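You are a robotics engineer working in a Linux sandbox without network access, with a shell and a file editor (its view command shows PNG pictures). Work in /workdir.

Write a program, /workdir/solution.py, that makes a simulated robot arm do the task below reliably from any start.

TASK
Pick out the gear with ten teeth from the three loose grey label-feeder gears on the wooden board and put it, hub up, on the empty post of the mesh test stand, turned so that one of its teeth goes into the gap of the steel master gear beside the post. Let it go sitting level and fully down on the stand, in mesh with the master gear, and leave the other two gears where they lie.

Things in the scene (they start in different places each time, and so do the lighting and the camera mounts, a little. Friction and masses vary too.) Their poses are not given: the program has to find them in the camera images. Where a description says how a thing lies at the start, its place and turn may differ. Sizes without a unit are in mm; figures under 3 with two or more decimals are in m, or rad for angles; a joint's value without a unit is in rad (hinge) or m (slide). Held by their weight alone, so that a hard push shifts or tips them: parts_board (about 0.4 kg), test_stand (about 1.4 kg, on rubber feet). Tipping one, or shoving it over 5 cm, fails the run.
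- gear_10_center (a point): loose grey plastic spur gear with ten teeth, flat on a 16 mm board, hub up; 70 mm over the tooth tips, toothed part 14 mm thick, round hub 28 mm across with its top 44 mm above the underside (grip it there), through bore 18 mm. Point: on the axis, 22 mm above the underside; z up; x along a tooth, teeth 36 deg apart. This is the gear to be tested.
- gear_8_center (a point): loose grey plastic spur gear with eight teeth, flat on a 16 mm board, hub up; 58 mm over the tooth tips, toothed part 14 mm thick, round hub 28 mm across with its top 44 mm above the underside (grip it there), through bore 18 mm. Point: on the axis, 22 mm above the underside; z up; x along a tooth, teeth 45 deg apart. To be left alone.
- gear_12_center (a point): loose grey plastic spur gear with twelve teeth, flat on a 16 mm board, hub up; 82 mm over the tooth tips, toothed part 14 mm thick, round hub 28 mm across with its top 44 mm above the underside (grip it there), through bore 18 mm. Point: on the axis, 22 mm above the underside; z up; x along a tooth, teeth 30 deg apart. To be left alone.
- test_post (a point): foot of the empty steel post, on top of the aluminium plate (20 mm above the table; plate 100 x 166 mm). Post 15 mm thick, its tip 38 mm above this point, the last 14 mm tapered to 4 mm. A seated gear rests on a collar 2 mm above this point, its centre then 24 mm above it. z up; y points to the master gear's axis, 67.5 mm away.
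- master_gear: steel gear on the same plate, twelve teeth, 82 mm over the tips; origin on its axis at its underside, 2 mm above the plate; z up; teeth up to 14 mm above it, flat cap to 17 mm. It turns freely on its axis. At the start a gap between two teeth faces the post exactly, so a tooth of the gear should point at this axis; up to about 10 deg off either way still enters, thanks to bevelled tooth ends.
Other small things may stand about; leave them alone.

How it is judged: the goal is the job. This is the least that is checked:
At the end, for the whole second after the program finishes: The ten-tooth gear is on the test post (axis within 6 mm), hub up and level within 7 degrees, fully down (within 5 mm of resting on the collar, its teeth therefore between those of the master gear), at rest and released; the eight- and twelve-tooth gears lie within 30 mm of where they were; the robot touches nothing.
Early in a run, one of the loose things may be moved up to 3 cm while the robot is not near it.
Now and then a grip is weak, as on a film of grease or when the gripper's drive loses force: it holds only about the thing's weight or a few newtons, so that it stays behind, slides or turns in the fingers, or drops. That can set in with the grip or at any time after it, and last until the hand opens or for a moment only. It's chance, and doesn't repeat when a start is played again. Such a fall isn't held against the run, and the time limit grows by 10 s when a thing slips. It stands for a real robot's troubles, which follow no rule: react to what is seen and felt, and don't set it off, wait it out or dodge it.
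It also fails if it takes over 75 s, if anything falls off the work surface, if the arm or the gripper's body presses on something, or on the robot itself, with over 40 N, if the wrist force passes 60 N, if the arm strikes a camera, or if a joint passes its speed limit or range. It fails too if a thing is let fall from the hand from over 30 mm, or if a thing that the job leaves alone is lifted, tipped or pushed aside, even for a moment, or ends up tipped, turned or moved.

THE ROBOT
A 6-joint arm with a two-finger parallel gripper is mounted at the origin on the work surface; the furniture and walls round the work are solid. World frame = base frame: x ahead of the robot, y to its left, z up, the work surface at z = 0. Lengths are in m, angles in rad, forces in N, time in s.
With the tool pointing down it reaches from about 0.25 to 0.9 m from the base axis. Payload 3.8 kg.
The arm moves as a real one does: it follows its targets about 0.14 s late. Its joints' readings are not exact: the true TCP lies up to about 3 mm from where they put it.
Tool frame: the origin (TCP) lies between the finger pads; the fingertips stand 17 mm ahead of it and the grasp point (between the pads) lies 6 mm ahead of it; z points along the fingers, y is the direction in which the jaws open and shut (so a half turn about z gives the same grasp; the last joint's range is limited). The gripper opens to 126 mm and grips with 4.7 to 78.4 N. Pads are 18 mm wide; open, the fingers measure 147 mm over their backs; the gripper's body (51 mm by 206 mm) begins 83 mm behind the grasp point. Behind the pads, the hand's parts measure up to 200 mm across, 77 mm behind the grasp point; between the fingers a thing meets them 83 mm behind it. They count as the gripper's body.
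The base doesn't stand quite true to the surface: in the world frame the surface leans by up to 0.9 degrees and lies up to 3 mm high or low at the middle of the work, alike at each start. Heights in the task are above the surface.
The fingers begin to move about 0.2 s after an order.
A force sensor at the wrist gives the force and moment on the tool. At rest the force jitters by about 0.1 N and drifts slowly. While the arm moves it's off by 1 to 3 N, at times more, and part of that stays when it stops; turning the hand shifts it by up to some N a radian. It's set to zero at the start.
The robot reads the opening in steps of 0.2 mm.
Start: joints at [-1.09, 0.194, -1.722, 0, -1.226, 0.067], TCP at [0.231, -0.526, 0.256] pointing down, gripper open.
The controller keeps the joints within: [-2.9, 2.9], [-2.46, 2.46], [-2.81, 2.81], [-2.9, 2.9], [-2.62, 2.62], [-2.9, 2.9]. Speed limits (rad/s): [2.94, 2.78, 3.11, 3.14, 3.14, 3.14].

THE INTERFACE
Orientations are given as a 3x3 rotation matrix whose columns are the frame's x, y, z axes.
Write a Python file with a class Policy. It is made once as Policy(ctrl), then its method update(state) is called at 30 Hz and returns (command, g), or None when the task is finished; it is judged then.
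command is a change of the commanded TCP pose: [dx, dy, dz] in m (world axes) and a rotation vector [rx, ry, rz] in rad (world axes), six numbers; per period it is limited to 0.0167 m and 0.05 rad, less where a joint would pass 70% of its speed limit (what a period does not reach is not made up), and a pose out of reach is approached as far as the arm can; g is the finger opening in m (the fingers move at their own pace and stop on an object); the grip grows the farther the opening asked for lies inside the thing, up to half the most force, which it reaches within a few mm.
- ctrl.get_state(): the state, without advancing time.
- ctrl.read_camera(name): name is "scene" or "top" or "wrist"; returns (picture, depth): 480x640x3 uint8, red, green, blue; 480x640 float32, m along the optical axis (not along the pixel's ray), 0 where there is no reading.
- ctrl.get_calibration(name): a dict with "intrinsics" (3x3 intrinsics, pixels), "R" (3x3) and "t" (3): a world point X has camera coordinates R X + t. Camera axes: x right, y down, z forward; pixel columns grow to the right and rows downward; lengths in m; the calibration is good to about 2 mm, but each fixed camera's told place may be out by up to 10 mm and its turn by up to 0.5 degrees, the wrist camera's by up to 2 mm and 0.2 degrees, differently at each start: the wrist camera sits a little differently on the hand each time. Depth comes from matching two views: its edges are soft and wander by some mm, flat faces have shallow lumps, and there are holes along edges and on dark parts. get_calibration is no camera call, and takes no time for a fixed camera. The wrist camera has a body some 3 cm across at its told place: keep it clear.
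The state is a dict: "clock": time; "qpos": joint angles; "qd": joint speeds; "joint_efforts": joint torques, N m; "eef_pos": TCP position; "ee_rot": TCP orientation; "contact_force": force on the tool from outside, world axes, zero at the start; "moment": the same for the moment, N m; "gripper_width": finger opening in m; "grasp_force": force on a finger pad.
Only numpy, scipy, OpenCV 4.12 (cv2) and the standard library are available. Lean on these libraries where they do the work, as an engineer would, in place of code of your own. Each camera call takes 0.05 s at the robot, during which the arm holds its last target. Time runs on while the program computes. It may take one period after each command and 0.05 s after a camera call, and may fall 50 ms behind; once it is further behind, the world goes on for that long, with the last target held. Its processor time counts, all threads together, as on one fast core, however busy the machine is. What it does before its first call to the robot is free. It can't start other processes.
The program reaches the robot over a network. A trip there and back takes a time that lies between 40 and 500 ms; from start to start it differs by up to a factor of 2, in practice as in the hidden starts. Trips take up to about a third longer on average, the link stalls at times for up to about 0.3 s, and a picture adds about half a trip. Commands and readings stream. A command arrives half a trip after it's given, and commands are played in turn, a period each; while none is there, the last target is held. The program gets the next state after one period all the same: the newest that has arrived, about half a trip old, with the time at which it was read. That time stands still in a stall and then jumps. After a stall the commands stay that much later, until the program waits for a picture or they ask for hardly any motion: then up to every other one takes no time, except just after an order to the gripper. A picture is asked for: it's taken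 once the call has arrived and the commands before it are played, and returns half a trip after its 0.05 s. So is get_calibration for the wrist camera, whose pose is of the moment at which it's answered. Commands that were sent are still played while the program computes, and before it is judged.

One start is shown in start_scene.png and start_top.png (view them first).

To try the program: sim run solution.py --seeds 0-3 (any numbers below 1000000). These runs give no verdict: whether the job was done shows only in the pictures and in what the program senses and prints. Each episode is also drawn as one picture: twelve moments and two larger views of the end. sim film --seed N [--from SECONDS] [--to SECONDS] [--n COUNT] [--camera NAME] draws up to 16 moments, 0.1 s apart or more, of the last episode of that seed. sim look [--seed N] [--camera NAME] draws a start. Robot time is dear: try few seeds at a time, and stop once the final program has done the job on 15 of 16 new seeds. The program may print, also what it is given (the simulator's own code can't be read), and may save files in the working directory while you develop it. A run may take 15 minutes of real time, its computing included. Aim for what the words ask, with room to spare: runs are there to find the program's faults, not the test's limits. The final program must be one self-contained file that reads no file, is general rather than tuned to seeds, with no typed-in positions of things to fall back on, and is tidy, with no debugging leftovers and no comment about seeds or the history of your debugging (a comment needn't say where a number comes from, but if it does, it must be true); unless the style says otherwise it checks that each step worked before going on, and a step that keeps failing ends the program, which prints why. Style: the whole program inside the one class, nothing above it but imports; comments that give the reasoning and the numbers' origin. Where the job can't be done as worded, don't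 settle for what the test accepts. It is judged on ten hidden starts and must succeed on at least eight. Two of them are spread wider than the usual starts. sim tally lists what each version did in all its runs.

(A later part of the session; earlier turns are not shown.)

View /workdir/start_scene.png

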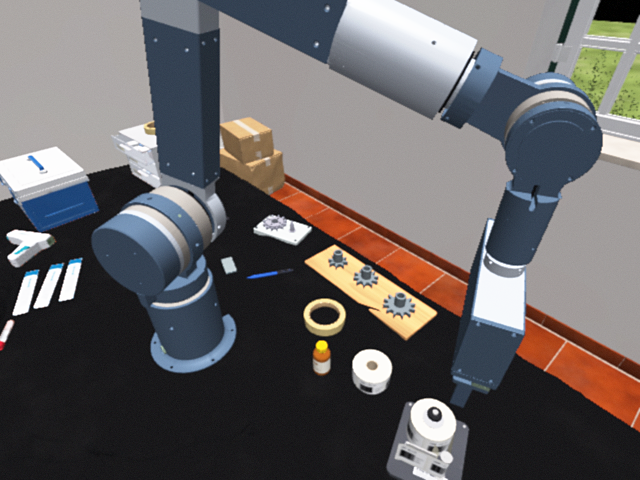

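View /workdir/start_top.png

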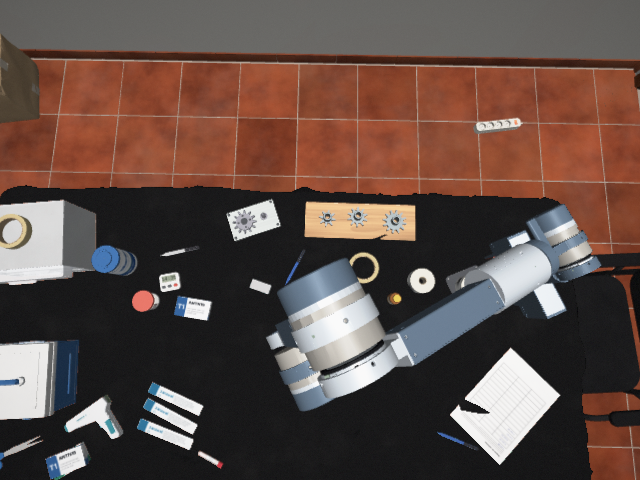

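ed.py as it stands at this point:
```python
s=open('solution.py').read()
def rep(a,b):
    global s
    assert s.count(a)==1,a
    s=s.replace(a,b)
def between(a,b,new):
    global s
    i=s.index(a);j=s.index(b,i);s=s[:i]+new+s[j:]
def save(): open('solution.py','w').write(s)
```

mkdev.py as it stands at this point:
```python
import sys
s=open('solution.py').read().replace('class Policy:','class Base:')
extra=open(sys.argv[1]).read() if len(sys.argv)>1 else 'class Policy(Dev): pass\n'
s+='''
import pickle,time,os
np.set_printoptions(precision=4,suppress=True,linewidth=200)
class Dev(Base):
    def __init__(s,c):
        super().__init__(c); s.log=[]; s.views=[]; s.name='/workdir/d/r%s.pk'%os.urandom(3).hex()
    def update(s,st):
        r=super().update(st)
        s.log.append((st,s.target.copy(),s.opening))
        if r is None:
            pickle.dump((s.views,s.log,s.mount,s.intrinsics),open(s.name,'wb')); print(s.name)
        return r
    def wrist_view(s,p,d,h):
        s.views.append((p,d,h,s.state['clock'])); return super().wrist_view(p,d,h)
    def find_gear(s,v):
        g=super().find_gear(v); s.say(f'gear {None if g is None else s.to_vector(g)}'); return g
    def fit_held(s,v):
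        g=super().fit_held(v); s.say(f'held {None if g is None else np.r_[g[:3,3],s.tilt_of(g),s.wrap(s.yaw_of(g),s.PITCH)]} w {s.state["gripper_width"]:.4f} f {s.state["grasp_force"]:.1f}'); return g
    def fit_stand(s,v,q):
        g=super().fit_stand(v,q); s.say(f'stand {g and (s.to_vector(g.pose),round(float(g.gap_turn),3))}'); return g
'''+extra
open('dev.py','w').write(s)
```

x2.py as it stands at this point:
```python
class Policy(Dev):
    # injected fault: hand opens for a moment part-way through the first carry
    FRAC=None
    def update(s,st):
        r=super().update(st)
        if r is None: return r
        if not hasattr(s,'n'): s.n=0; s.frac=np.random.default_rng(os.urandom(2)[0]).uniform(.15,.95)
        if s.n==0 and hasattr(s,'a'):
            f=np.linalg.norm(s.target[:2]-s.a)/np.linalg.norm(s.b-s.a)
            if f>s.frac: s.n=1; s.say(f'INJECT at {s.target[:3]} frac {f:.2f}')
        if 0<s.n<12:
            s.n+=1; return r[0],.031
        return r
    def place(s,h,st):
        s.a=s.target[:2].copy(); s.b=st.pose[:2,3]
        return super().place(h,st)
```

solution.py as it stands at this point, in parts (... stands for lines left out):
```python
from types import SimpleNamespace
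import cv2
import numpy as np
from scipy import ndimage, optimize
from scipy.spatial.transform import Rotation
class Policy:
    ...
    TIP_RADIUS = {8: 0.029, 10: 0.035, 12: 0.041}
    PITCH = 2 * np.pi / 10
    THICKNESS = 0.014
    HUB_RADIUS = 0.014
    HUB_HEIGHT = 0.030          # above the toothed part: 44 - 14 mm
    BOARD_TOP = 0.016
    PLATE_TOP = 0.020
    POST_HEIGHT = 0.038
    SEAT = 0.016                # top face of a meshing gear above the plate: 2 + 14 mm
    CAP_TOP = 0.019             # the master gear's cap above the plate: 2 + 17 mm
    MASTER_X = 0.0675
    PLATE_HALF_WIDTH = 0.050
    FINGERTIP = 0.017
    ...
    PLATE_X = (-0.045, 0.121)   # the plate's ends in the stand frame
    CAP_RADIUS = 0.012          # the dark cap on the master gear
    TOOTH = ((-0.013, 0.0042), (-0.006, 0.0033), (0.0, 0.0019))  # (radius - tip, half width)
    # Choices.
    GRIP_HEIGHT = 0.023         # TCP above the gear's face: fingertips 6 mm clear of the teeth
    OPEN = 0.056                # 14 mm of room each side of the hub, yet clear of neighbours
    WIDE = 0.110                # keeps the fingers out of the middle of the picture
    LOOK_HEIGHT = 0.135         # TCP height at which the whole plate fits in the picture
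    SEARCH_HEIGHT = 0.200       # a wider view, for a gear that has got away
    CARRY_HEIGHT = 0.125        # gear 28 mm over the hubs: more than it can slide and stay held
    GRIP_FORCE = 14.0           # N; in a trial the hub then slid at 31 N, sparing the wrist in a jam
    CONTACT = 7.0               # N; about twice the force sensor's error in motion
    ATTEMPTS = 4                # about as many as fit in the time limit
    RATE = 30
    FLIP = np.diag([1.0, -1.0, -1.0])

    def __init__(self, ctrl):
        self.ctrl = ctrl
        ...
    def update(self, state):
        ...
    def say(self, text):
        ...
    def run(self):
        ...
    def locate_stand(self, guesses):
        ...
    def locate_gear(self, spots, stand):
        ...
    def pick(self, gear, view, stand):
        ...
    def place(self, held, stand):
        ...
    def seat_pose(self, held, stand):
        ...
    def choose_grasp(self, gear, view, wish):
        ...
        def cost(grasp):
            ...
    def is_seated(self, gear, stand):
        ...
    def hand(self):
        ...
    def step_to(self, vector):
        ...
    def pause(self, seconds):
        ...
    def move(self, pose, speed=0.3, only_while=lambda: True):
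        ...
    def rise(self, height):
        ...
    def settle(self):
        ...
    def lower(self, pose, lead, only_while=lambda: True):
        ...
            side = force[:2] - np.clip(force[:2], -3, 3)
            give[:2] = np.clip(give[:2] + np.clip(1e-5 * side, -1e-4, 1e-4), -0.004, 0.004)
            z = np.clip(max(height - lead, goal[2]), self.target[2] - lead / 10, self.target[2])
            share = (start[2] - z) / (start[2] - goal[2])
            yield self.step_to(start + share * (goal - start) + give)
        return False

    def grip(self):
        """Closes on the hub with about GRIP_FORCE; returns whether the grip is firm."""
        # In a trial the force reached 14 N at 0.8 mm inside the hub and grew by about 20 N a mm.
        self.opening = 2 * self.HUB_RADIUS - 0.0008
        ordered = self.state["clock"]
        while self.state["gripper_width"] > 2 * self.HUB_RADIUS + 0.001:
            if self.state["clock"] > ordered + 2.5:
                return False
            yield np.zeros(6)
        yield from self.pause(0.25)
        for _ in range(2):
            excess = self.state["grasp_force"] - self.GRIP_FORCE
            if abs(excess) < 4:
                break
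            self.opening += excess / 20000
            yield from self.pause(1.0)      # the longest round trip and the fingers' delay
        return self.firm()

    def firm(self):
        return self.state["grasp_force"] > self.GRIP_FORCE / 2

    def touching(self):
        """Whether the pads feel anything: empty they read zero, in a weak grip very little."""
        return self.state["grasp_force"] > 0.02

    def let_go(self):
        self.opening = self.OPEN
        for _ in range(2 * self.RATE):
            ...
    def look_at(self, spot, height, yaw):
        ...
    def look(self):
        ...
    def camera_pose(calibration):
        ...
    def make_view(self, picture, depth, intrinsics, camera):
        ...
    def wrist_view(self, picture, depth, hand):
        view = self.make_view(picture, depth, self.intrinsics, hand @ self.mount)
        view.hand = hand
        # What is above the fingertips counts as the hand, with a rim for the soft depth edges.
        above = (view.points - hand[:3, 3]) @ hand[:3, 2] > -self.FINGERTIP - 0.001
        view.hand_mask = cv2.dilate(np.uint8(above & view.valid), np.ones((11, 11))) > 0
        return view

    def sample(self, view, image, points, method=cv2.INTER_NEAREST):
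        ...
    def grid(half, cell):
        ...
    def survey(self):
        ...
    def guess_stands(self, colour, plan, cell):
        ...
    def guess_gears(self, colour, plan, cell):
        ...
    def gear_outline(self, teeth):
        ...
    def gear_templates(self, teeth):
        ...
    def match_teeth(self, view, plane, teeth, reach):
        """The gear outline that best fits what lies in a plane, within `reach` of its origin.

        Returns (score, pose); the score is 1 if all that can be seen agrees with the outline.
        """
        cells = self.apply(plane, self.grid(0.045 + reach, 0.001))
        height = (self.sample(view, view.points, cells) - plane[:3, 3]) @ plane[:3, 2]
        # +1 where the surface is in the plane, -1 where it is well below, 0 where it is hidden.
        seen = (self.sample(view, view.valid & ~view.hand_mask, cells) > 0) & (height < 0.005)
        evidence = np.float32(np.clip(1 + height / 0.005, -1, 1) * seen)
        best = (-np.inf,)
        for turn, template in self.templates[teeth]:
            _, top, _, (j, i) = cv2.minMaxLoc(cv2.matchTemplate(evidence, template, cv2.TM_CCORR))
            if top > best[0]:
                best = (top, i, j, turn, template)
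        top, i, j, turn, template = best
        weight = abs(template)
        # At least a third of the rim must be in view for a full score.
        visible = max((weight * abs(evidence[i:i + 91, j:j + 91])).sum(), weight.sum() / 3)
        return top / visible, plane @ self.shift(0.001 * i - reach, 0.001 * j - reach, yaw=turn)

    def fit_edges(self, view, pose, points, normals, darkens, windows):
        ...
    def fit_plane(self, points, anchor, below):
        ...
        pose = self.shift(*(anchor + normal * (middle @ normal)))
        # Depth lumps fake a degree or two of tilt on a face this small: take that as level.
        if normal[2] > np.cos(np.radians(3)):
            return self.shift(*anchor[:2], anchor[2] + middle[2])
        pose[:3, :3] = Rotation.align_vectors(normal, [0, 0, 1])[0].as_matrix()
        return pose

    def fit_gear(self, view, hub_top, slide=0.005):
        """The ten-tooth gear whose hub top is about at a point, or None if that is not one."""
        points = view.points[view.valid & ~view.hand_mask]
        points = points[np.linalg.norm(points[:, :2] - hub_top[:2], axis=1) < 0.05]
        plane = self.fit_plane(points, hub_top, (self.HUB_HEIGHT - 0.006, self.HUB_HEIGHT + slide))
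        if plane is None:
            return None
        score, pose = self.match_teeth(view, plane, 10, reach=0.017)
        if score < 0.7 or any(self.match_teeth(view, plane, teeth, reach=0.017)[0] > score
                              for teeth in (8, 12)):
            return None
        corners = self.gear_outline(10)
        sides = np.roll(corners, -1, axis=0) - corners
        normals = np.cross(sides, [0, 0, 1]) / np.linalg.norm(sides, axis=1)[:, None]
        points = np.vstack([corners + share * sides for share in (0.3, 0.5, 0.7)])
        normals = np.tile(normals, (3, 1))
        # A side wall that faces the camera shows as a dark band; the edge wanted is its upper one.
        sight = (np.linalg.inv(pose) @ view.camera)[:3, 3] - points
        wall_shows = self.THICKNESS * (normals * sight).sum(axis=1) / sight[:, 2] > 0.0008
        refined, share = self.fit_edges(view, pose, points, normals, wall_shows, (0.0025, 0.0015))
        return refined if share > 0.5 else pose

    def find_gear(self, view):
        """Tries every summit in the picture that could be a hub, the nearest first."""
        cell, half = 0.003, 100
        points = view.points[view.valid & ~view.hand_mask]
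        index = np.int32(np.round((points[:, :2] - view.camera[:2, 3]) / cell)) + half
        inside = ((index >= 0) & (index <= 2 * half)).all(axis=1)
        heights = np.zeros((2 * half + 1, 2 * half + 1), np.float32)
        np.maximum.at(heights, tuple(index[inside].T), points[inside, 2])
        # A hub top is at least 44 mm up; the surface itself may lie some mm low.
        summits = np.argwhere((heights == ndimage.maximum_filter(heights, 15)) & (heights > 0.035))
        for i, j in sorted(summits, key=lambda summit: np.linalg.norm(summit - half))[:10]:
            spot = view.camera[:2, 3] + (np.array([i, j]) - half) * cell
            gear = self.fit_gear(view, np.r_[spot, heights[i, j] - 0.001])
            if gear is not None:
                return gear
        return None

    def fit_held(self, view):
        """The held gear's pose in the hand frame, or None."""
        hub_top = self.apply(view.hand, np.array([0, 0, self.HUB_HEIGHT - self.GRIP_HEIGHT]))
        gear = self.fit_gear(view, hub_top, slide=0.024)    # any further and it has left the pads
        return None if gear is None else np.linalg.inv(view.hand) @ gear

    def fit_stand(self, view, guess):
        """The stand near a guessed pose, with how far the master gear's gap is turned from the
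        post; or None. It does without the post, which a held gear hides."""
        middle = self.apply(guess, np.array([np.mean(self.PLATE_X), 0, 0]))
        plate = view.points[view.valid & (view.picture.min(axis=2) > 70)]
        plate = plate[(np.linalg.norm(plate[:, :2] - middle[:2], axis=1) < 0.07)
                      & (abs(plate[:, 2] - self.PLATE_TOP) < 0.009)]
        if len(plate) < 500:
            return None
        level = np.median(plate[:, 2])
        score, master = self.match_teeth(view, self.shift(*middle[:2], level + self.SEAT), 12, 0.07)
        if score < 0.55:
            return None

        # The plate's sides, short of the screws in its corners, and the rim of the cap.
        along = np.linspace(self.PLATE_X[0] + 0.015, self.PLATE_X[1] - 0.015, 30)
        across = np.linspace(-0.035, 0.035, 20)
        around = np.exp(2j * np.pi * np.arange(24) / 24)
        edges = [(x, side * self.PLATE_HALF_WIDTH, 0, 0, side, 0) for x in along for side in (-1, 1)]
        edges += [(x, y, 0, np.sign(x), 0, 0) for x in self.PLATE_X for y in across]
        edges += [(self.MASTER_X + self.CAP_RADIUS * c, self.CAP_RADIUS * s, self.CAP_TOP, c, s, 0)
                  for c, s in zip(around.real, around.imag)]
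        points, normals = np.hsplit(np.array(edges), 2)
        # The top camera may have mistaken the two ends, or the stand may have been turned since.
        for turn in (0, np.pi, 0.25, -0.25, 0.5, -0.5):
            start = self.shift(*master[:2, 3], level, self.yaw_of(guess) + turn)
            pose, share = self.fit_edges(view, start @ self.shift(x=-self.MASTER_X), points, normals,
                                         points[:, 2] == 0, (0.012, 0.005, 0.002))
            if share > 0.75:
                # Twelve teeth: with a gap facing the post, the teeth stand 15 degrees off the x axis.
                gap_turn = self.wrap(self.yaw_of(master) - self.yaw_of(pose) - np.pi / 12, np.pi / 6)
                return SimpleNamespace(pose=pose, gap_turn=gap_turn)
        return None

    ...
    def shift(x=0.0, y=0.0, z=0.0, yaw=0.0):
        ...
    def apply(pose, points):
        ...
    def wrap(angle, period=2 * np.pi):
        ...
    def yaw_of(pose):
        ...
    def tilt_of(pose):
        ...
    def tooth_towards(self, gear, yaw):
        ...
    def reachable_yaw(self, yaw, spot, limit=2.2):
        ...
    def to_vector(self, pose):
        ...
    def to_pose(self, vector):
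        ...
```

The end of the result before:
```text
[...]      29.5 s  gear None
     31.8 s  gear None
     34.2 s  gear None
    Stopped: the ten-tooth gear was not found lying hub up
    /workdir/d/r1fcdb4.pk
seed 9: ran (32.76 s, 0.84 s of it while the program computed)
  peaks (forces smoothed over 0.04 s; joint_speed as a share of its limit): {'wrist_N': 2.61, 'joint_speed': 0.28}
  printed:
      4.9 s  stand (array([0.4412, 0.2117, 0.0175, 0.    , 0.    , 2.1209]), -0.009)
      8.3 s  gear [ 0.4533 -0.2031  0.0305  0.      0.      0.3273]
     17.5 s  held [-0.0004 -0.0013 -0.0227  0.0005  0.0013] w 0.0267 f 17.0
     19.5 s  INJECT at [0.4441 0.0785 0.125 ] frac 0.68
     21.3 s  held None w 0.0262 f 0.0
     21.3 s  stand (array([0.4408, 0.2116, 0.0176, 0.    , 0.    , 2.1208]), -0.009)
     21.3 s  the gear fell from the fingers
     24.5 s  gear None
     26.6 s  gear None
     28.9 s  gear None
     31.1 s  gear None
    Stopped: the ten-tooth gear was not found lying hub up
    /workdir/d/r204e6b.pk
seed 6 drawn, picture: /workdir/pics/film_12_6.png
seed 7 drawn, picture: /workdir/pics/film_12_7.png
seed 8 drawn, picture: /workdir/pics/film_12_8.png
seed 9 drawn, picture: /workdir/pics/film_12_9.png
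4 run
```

```bash
cd /workdir; python3 -c "
import pickle,cv2,numpy as np
R=[]
for f in 'e79340 670fab 1fcdb4 204e6b'.split():
    V=pickle.load(open(f'd/r{f}.pk','rb'))[0]
    R.append(np.hstack([V[i][0][:380,:,::-1] for i in (4,5,7)]))
cv2.imwrite('m.png',np.vstack(R))"; sim film --seed 7 --from 18.7 --to 20.2 --n 16
```

View /workdir/m.png

```text
picture: /workdir/pics/part_0_7.png
```

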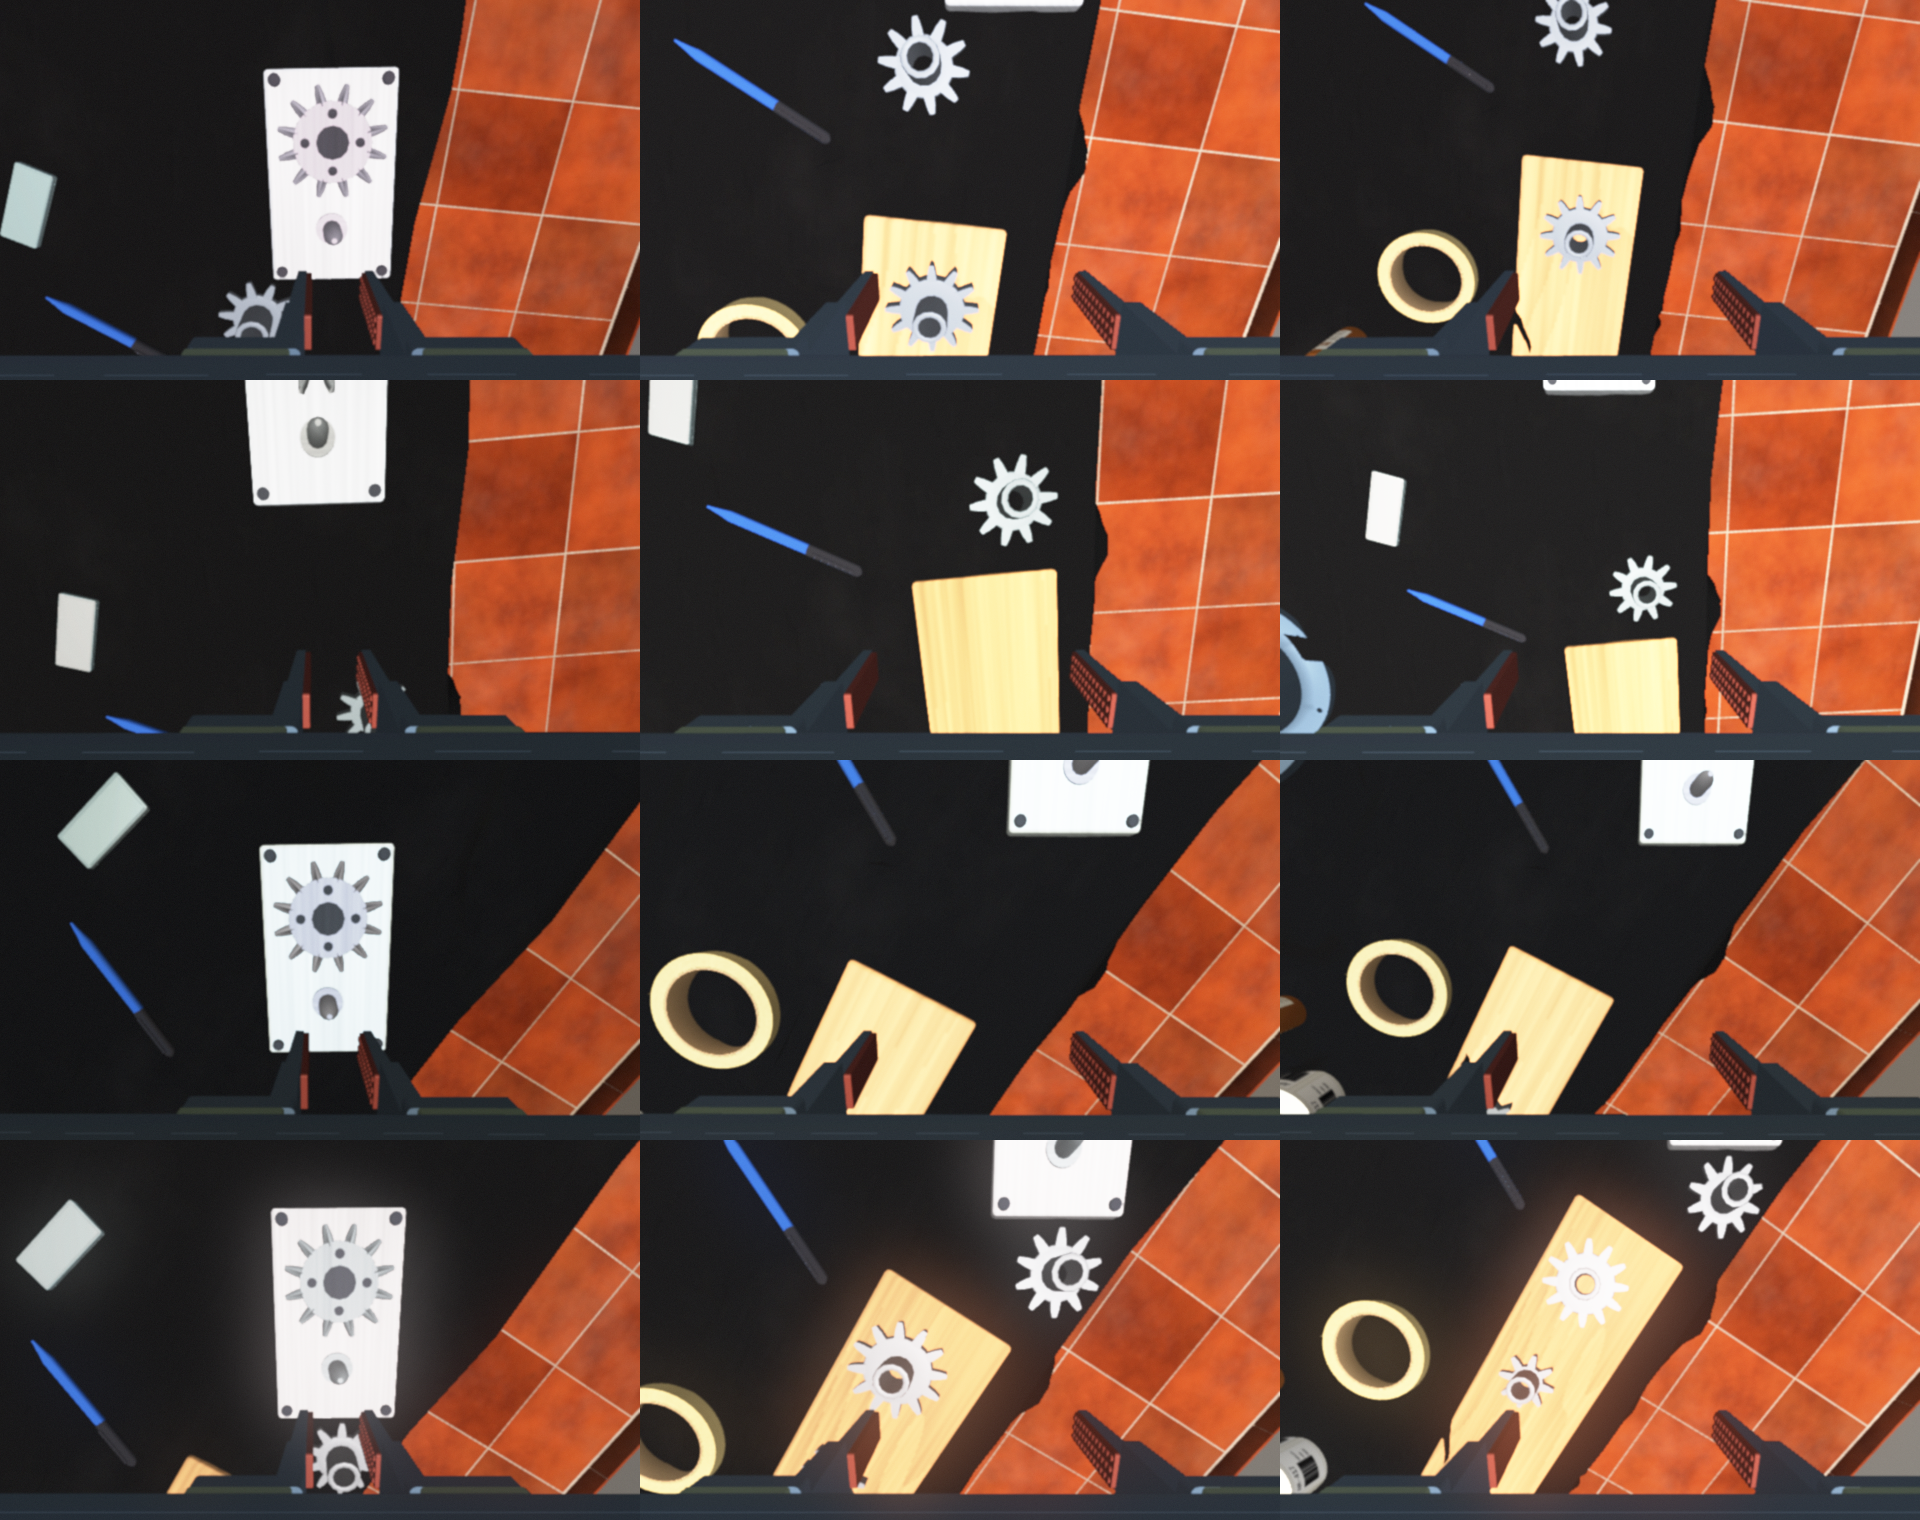

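```bash
cd /workdir; sim film --seed 8 --from 20.5 --to 22.7 --n 16; sim film --seed 8 --from 20.5 --to 22.7 --n 16 --camera top
```

```text
picture: /workdir/pics/part_1_8.png
picture: /workdir/pics/part_2_8.png
```

View /workdir/pics/part_1_8.png

View /workdir/pics/film_12_8.png

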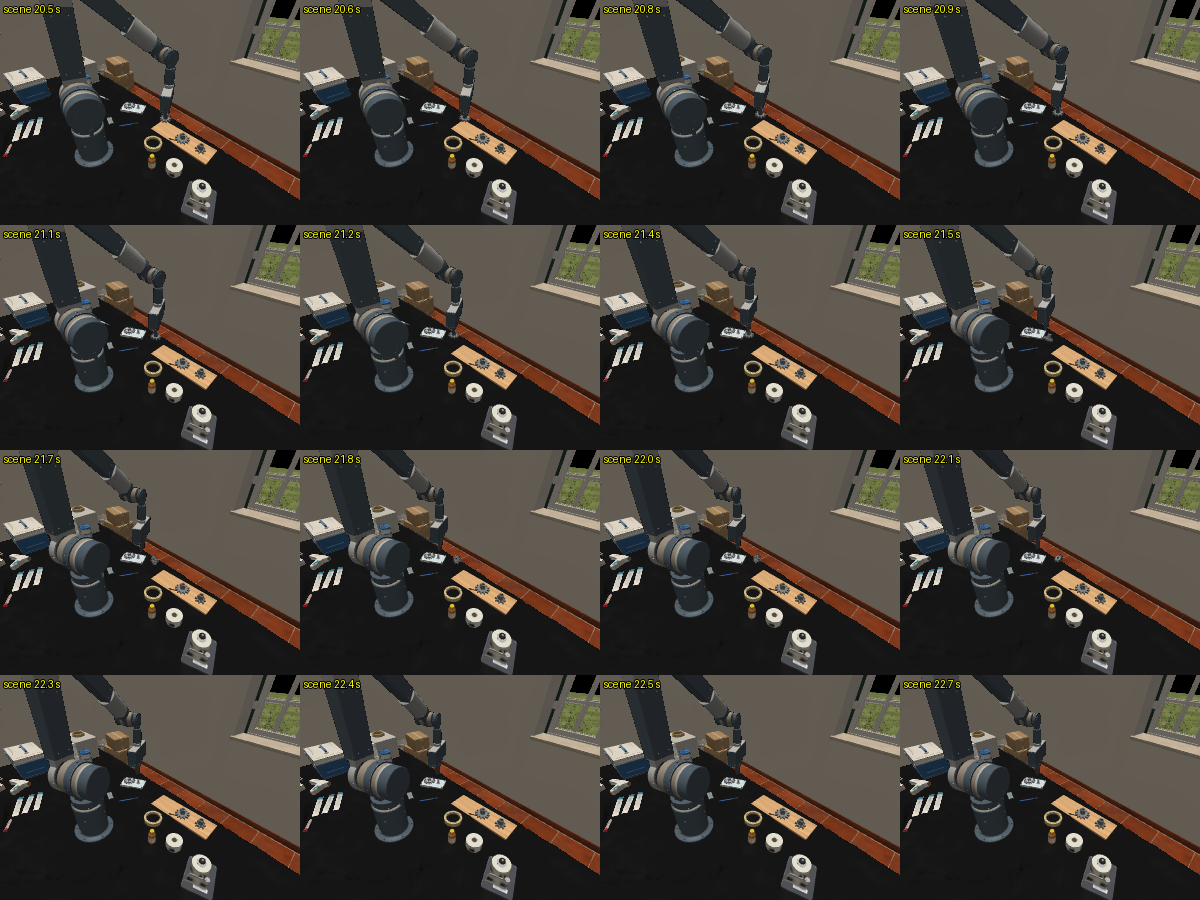

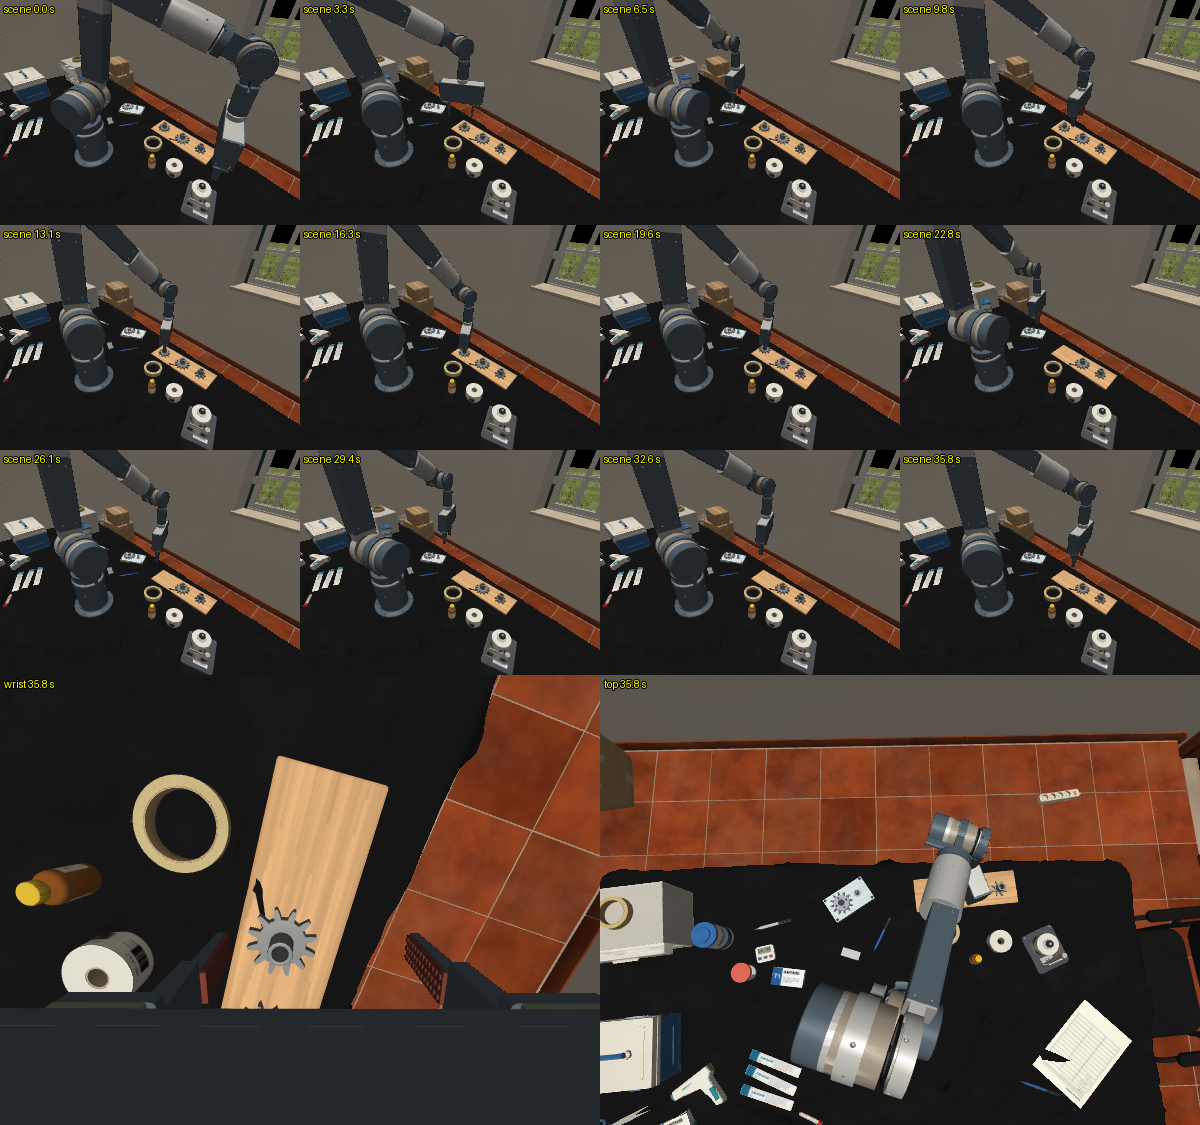

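```bash
cd /workdir; python3 - <<'E'
from ed import *
rep('''        return view

    def sample''','''        # The black cloth's folds reach nearly as high as a gear lying on it; only colour parts
        # them. In wrist pictures the cloth stayed under about 70 and gears' faces well over 100.
        view.dark = picture.max(axis=2) < 80
        view.solid = view.valid & ~view.hand_mask & ~view.dark
        return view

    def sample''')
rep('''        # +1 where the surface is in the plane, -1 where it is well below, 0 where it is hidden.
        seen = (self.sample(view, view.valid & ~view.hand_mask, cells) > 0) & (height < 0.005)
''','''        height[self.sample(view, view.dark, cells) * (height < 0.005) > 0] = -1
        # +1 where the surface is in the plane, -1 where it is well below, 0 where it is hidden.
        seen = (self.sample(view, view.valid & ~view.hand_mask, cells) > 0) & (height < 0.005)
''')
rep('''        points = view.points[view.valid & ~view.hand_mask]
        points = points[np''','''        points = view.points[view.solid]
        points = points[np''')
rep('''        points = view.points[view.valid & ~view.hand_mask]
        index''','''        points = view.points[view.solid]
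        index''')
rep("view.points[view.valid & (view.picture.min(axis=2) > 70)]","view.points[view.solid]")
between("    def grip(self):","    def touching",'''    def grip(self):
        """Closes on the hub, then eases off to about 15 N; returns whether the grip took.

        In a trial the hub slid through such a grip at 31 N: ample for the gear's weight, and a
        fuse that keeps a jam from overloading the wrist, as the arm gives only 1 mm at 40 N.
        """
        self.opening = 2 * self.HUB_RADIUS - 0.004
        for _ in range(2 * self.RATE):
            yield np.zeros(6)
            if self.state["gripper_width"] < 2 * self.HUB_RADIUS + 0.003:
                break
        yield from self.pause(0.25)
        if not self.firm():
            return False
        # The width reading has an offset, but asking for the width read under the full squeeze
        # was seen to leave that force.
        self.opening = self.state["gripper_width"]
        return True

    def firm(self):
        return self.state["grasp_force"] > 6.0      # N; under half of what the grip is set to

''')
rep('''    GRIP_FORCE = 14.0           # N; in a trial the hub then slid at 31 N, sparing the wrist in a jam
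''','')
save()
E
cat > t3.py <<'E'
import pickle,glob,numpy as np,cv2,sys
from solution import Policy
np.set_printoptions(precision=3,suppress=True)
class P(Policy):
    def match_teeth(s,v,p,t,reach):
        r=super().match_teeth(v,p,t,reach); s.sc.append((t,round(float(r[0]),2)));return r
p=P(None)
for f in sys.argv[1:]:
    V,L,p.mount,p.intrinsics=pickle.load(open(f'd/r{f}.pk','rb'))
    for im,d,h,t in V[1:]:
        st=min(L,key=lambda l:abs(l[0]['clock']-t))[0];p.sc=[]
        v=p.wrist_view(im,d,h);g=p.fit_held(v) if st['grasp_force']>0 else p.find_gear(v)
        print(f,'%.1f'%t,g is not None and p.to_vector(g),p.sc, np.percentile(im.max(2)[v.valid&(v.points[...,2]>-.02)&(v.points[...,2]<.008)],[50,99]))
E
OMP_NUM_THREADS=1 python3 t3.py e79340 670fab 204e6b 2213501
```

```text
e79340 8.5 [ 0.438 -0.23   0.033  0.     0.     0.201] [(10, 0.97), (8, 0.52), (12, 0.56)] [27. 96.]
e79340 10.6 [ 0.437 -0.229  0.033  0.     0.     0.199] [(10, 0.51), (10, 0.96), (8, 0.52), (12, 0.61)] [28. 99.]
e79340 16.5 [-0.001 -0.001 -0.023  0.     0.001 -1.264] [(10, 0.96), (8, 0.82), (12, 0.75)] [ 28. 101.]
e79340 20.5 [0.405 0.094 0.014 0.    0.    0.599] [(10, 0.22), (10, -0.02), (10, 0.92), (8, 0.68), (12, 0.89)] [ 25. 210.]
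e79340 24.3 [0.407 0.094 0.014 0.    0.    0.595] [(10, 0.91), (8, 0.46), (12, 0.58)] [ 32.   190.44]
e79340 26.5 [0.406 0.095 0.014 0.    0.    0.595] [(10, -0.01), (10, -0.07), (10, 0.88), (8, 0.47), (12, 0.6)] [ 28. 229.]
e79340 29.0 [0.407 0.094 0.014 0.    0.    0.597] [(10, 0.49), (10, 0.9), (8, 0.48), (12, 0.75)] [ 30. 136.]
e79340 31.3 False [(10, 0.75), (8, 0.44), (12, 0.95), (10, 0.63), (10, 0.35), (10, 0.42), (10, 0.17)] [27. 70.]
670fab 8.1 [ 0.425 -0.038  0.031  0.     0.     0.185] [(10, 0.96), (8, 0.51), (12, 0.56)] [ 30. 218.]
670fab 9.9 [ 0.424 -0.037  0.03   0.     0.     0.188] [(10, 0.95), (8, 0.57), (12, 0.59)] [ 32. 195.]
670fab 17.4 [ 0.     0.    -0.023  0.003  0.001 -1.259] [(10, 0.96), (8, 0.82), (12, 0.77)] [ 32.   190.74]
670fab 20.3 False [(10, 0.04)] [ 25. 216.]
670fab 23.7 [0.463 0.082 0.013 0.    0.    0.074] [(10, 0.93), (8, 0.43), (12, 0.61)] [ 32. 240.]
670fab 26.1 False [(10, 0.08), (10, -0.05)] [ 25. 218.]
670fab 28.2 [0.463 0.082 0.013 0.    0.    0.075] [(10, 0.88), (8, 0.47), (12, 0.6)] [ 35. 250.]
670fab 30.4 [0.464 0.081 0.014 0.    0.    0.075] [(10, 0.91), (8, 0.54), (12, 0.72)] [ 31. 188.]
204e6b 8.3 [ 0.453 -0.203  0.03   0.     0.     0.327] [(10, 0.97), (8, 0.5), (12, 0.56)] [ 46.   126.84]
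204e6b 10.3 [ 0.453 -0.204  0.031  0.     0.     0.325] [(10, 0.56), (10, 0.96), (8, 0.59), (12, 0.61)] [ 43. 126.]
204e6b 17.5 [-0.    -0.001 -0.023  0.     0.    -1.255] [(10, 0.96), (8, 0.83), (12, 0.79)] [ 43. 128.]
204e6b 21.3 False [(10, 0.13), (10, 0.0), (10, 0.5)] [ 30. 215.]
204e6b 24.5 [0.494 0.139 0.012 0.    0.    0.22 ] [(10, 0.9), (8, 0.52), (12, 0.59)] [ 36. 225.]
204e6b 26.6 [0.493 0.14  0.011 0.    0.    0.22 ] [(10, 0.0), (10, 0.15), (10, 0.81), (8, 0.38), (12, 0.55)] [ 35. 227.]
204e6b 28.9 [0.495 0.14  0.012 0.    0.    0.221] [(10, 0.5), (10, 0.5), (10, 0.64), (10, 0.9), (8, 0.52), (12, 0.59)] [ 42. 137.]
204e6b 31.1 False [(10, 0.57), (10, 0.49), (10, 0.23), (10, 0.52), (10, 0.5), (10, 0.11)] [ 48. 120.]
2213501 7.8 [ 0.442 -0.054  0.033  0.     0.     0.314] [(10, 0.94), (8, 0.52), (12, 0.55)] [27. 98.]
2213501 9.6 [ 0.441 -0.053  0.032  0.     0.     0.316] [(10, 0.94), (8, 0.61), (12, 0.56)] [28. 96.]
2213501 15.2 [-0.001  0.001 -0.023 -0.001  0.     4.392] [(10, 0.95), (8, 0.8), (12, 0.78)] [28. 94.]
2213501 18.6 [-0.001  0.001 -0.023  0.    -0.001  4.39 ] [(10, 0.96), (8, 0.84), (12, 0.78)] [ 30. 204.]
2213501 28.5 [0.452 0.146 0.037 0.    0.    0.376] [(10, 0.92), (8, 0.49), (12, 0.51)] [ 28. 113.]
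```

```bash
cd /workdir; python3 - <<'E'
from ed import *
rep("def fit_gear(self, view, hub_top, slide=0.005):","def fit_gear(self, view, hub_top, slide=0.005, rivals=(8, 12)):")
rep("for teeth in (8, 12)):","for teeth in rivals):")
rep('''        gear = self.fit_gear(view, hub_top, slide=0.024)    # any further and it has left the pads
''','''        # After a slide of 24 mm it has left the pads. Its teeth were counted before the grip.
        gear = self.fit_gear(view, hub_top, slide=0.024, rivals=())
''')
save()
E
cat > x3.tpl <<'E'
class Policy(Dev):
    n=0; a=None
    def update(s,st):
        r=super().update(st)
        if r is None: return r
        if s.n==0 and s.a is not None:
            f=np.linalg.norm(s.target[:2]-s.a)/np.linalg.norm(s.b-s.a); z=s.target[2]
            if COND: s.n=1; s.say(f'INJECT at {s.target[:3]} frac {f:.2f}')
        if 0<s.n<=TICKS:
            s.n+=1; return r[0],s.opening+OPENBY
        return r
    def place(s,h,st):
        s.a=s.target[:2].copy(); s.b=st.pose[:2,3]
        return super().place(h,st)
E
inj(){ sed "s/COND/$2/;s/TICKS/$3/;s/OPENBY/$4/" x3.tpl > x3.py; python3 mkdev.py x3.py; sim run dev.py --seeds $1 | grep -v 'stand (a'; }
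declare -f inj > inj.sh
inj 7 'f>.23' 12 .003; inj 10 'f>.15' 12 .003; inj 11 'f>.99' 12 .003; inj 12 'f>.5' 2 .0015; inj 13 'f>.9 and z<.09' 2 .0015
```

```text
seed 7: ran (45.31 s, 0.79 s of it while the program computed)
  peaks (forces smoothed over 0.04 s; joint_speed as a share of its limit): {'wrist_N': 6.26, 'joint_speed': 0.29}
  printed:
      8.1 s  gear [ 0.4246 -0.0379  0.0305  0.      0.      0.1844]
     15.4 s  held [ 0.0004  0.0005 -0.0232  0.0009 -0.0015] w 0.0267 f 11.7
     16.6 s  INJECT at [0.4244 0.0442 0.125 ] frac 0.23
     18.4 s  held None w 0.0264 f 0.0
     18.4 s  stand None
     18.4 s  the gear fell from the fingers
     22.0 s  gear [0.4661 0.0841 0.0135 0.     0.     0.0372]
     23.7 s  gear [0.4656 0.0845 0.0135 0.     0.     0.0359]
     31.2 s  held [ 0.0003  0.0004 -0.0227  0.0007  0.0009] w 0.0267 f 11.7
     34.8 s  held [ 0.0002  0.0003 -0.0228  0.0013  0.0033] w 0.0267 f 11.7
     43.7 s  gear [0.4257 0.3134 0.0332 0.     0.     0.2504]
     43.7 s  gear 0.6 mm off the post's axis, -0.2 mm above the seat, tooth -0.3 deg off the line to the master gear
     43.7 s  done: the gear is seated and in mesh
    /workdir/d/r8fd110.pk
seed 7 drawn, picture: /workdir/pics/film_13_7.png
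1 run
seed 10: ran (50.76 s, 0.79 s of it while the program computed)
  peaks (forces smoothed over 0.04 s; joint_speed as a share of its limit): {'wrist_N': 9.52, 'joint_speed': 0.35}
  printed:
      8.2 s  gear [ 0.4406 -0.153   0.0302  0.      0.      0.1882]
     16.4 s  held [-0.001   0.0014 -0.023   0.0018  0.0013] w 0.0267 f 11.7
     17.4 s  INJECT at [ 0.44   -0.1015  0.125 ] frac 0.16
     19.5 s  held None w 0.0264 f 0.0
     19.5 s  the gear fell from the fingers
     23.4 s  gear [ 0.462  -0.0309  0.0131  0.      0.      0.5543]
     25.4 s  gear [ 0.4615 -0.0299  0.013   0.      0.      0.5544]
     33.8 s  held [ 0.0001  0.0013 -0.023   0.0017  0.0171] w 0.0275 f 14.6
     37.4 s  held [ 0.0004  0.0016 -0.0229  0.0004  0.013 ] w 0.0275 f 14.6
     39.4 s  held [ 0.0003  0.0013 -0.0229  0.002   0.0183] w 0.0275 f 14.6
     49.1 s  gear [0.4391 0.1422 0.0338 0.     0.     0.1921]
     49.1 s  gear 1.4 mm off the post's axis, -0.3 mm above the seat, tooth 1.1 deg off the line to the master gear
     49.1 s  done: the gear is seated and in mesh
    /workdir/d/rc3837a.pk
seed 10 drawn, picture: /workdir/pics/film_14_10.png
1 run
seed 11: ran (24.04 s, 0.5 s of it while the program computed)
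  peaks (forces smoothed over 0.04 s; joint_speed as a share of its limit): {'wrist_N': 2.27, 'joint_speed': 0.34}
  printed:
      8.0 s  gear [ 0.4211 -0.3145  0.0326  0.      0.      0.4409]
     14.8 s  held [-0.0001 -0.0007 -0.0232  0.0007  0.0056] w 0.0275 f 15.6
     17.9 s  INJECT at [0.4184 0.2369 0.125 ] frac 0.99
     19.6 s  held None w 0.0271 f 0.0
     19.6 s  the gear fell from the fingers
     22.5 s  gear [0.4203 0.2391 0.0333 0.     0.     0.1676]
     22.5 s  gear 0.9 mm off the post's axis, -0.3 mm above the seat, tooth 7.4 deg off the line to the master gear
     22.5 s  done: the gear is seated and in mesh
    /workdir/d/r101985.pk
seed 11 drawn, picture: /workdir/pics/film_15_11.png
1 run
seed 12: ran (52.73 s, 0.61 s of it while the program computed)
  peaks (forces smoothed over 0.04 s; joint_speed as a share of its limit): {'wrist_N': 2.73, 'joint_speed': 0.38}
  printed:
      9.7 s  gear [ 0.4106 -0.1559  0.0327  0.      0.      0.5947]
     18.6 s  held [-0.0004  0.0002 -0.0231  0.0013  0.0059] w 0.0275 f 15.4
     20.4 s  INJECT at [0.4069 0.0834 0.125 ] frac 0.50
     22.8 s  held None w 0.0271 f 0.0
     22.8 s  the gear fell from the fingers
     27.0 s  gear [0.3977 0.153  0.014  0.     0.     0.5343]
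     36.3 s  held [-0.0003  0.0003 -0.0225  0.0009  0.0051] w 0.0279 f 18.5
     40.1 s  held [-0.0001  0.0003 -0.0226  0.0023  0.0055] w 0.0279 f 18.5
     51.1 s  gear [0.403  0.3216 0.0336 0.     0.     0.2169]
     51.1 s  gear 1.0 mm off the post's axis, -0.3 mm above the seat, tooth 0.7 deg off the line to the master gear
     51.1 s  done: the gear is seated and in mesh
    /workdir/d/rde814e.pk
seed 12 drawn, picture: /workdir/pics/film_16_12.png
1 run
seed 13: ran (41.68 s, 0.67 s of it while the program computed)
  peaks (forces smoothed over 0.04 s; joint_speed as a share of its limit): {'wrist_N': 2.49, 'joint_speed': 0.37}
  printed:
      7.9 s  gear [ 0.4469 -0.2186  0.0338  0.      0.     -0.0051]
     15.8 s  held None w 0.0271 f 0.0
     15.8 s  the gear stayed behind
     19.6 s  gear [ 0.4464 -0.2182  0.0338  0.      0.      0.1543]
     27.4 s  held [-0.0004 -0.0013 -0.023   0.001   0.0064] w 0.0275 f 15.4
     31.4 s  held [-0.0004 -0.0014 -0.023   0.0014  0.007 ] w 0.0275 f 15.4
     33.6 s  INJECT at [0.4135 0.1137 0.0899] frac 1.00
     34.3 s  stopped 29 mm short of the seat
     35.7 s  held None w 0.0271 f 0.0
     36.6 s  held None w 0.0271 f 0.0
     36.6 s  the gear fell from the fingers
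     40.1 s  gear [0.4153 0.1115 0.0373 0.     0.     0.3085]
     40.1 s  gear 1.0 mm off the post's axis, -0.2 mm above the seat, tooth 0.7 deg off the line to the master gear
     40.1 s  done: the gear is seated and in mesh
    /workdir/d/rf6365f.pk
seed 13 drawn, picture: /workdir/pics/film_17_13.png
1 run
```

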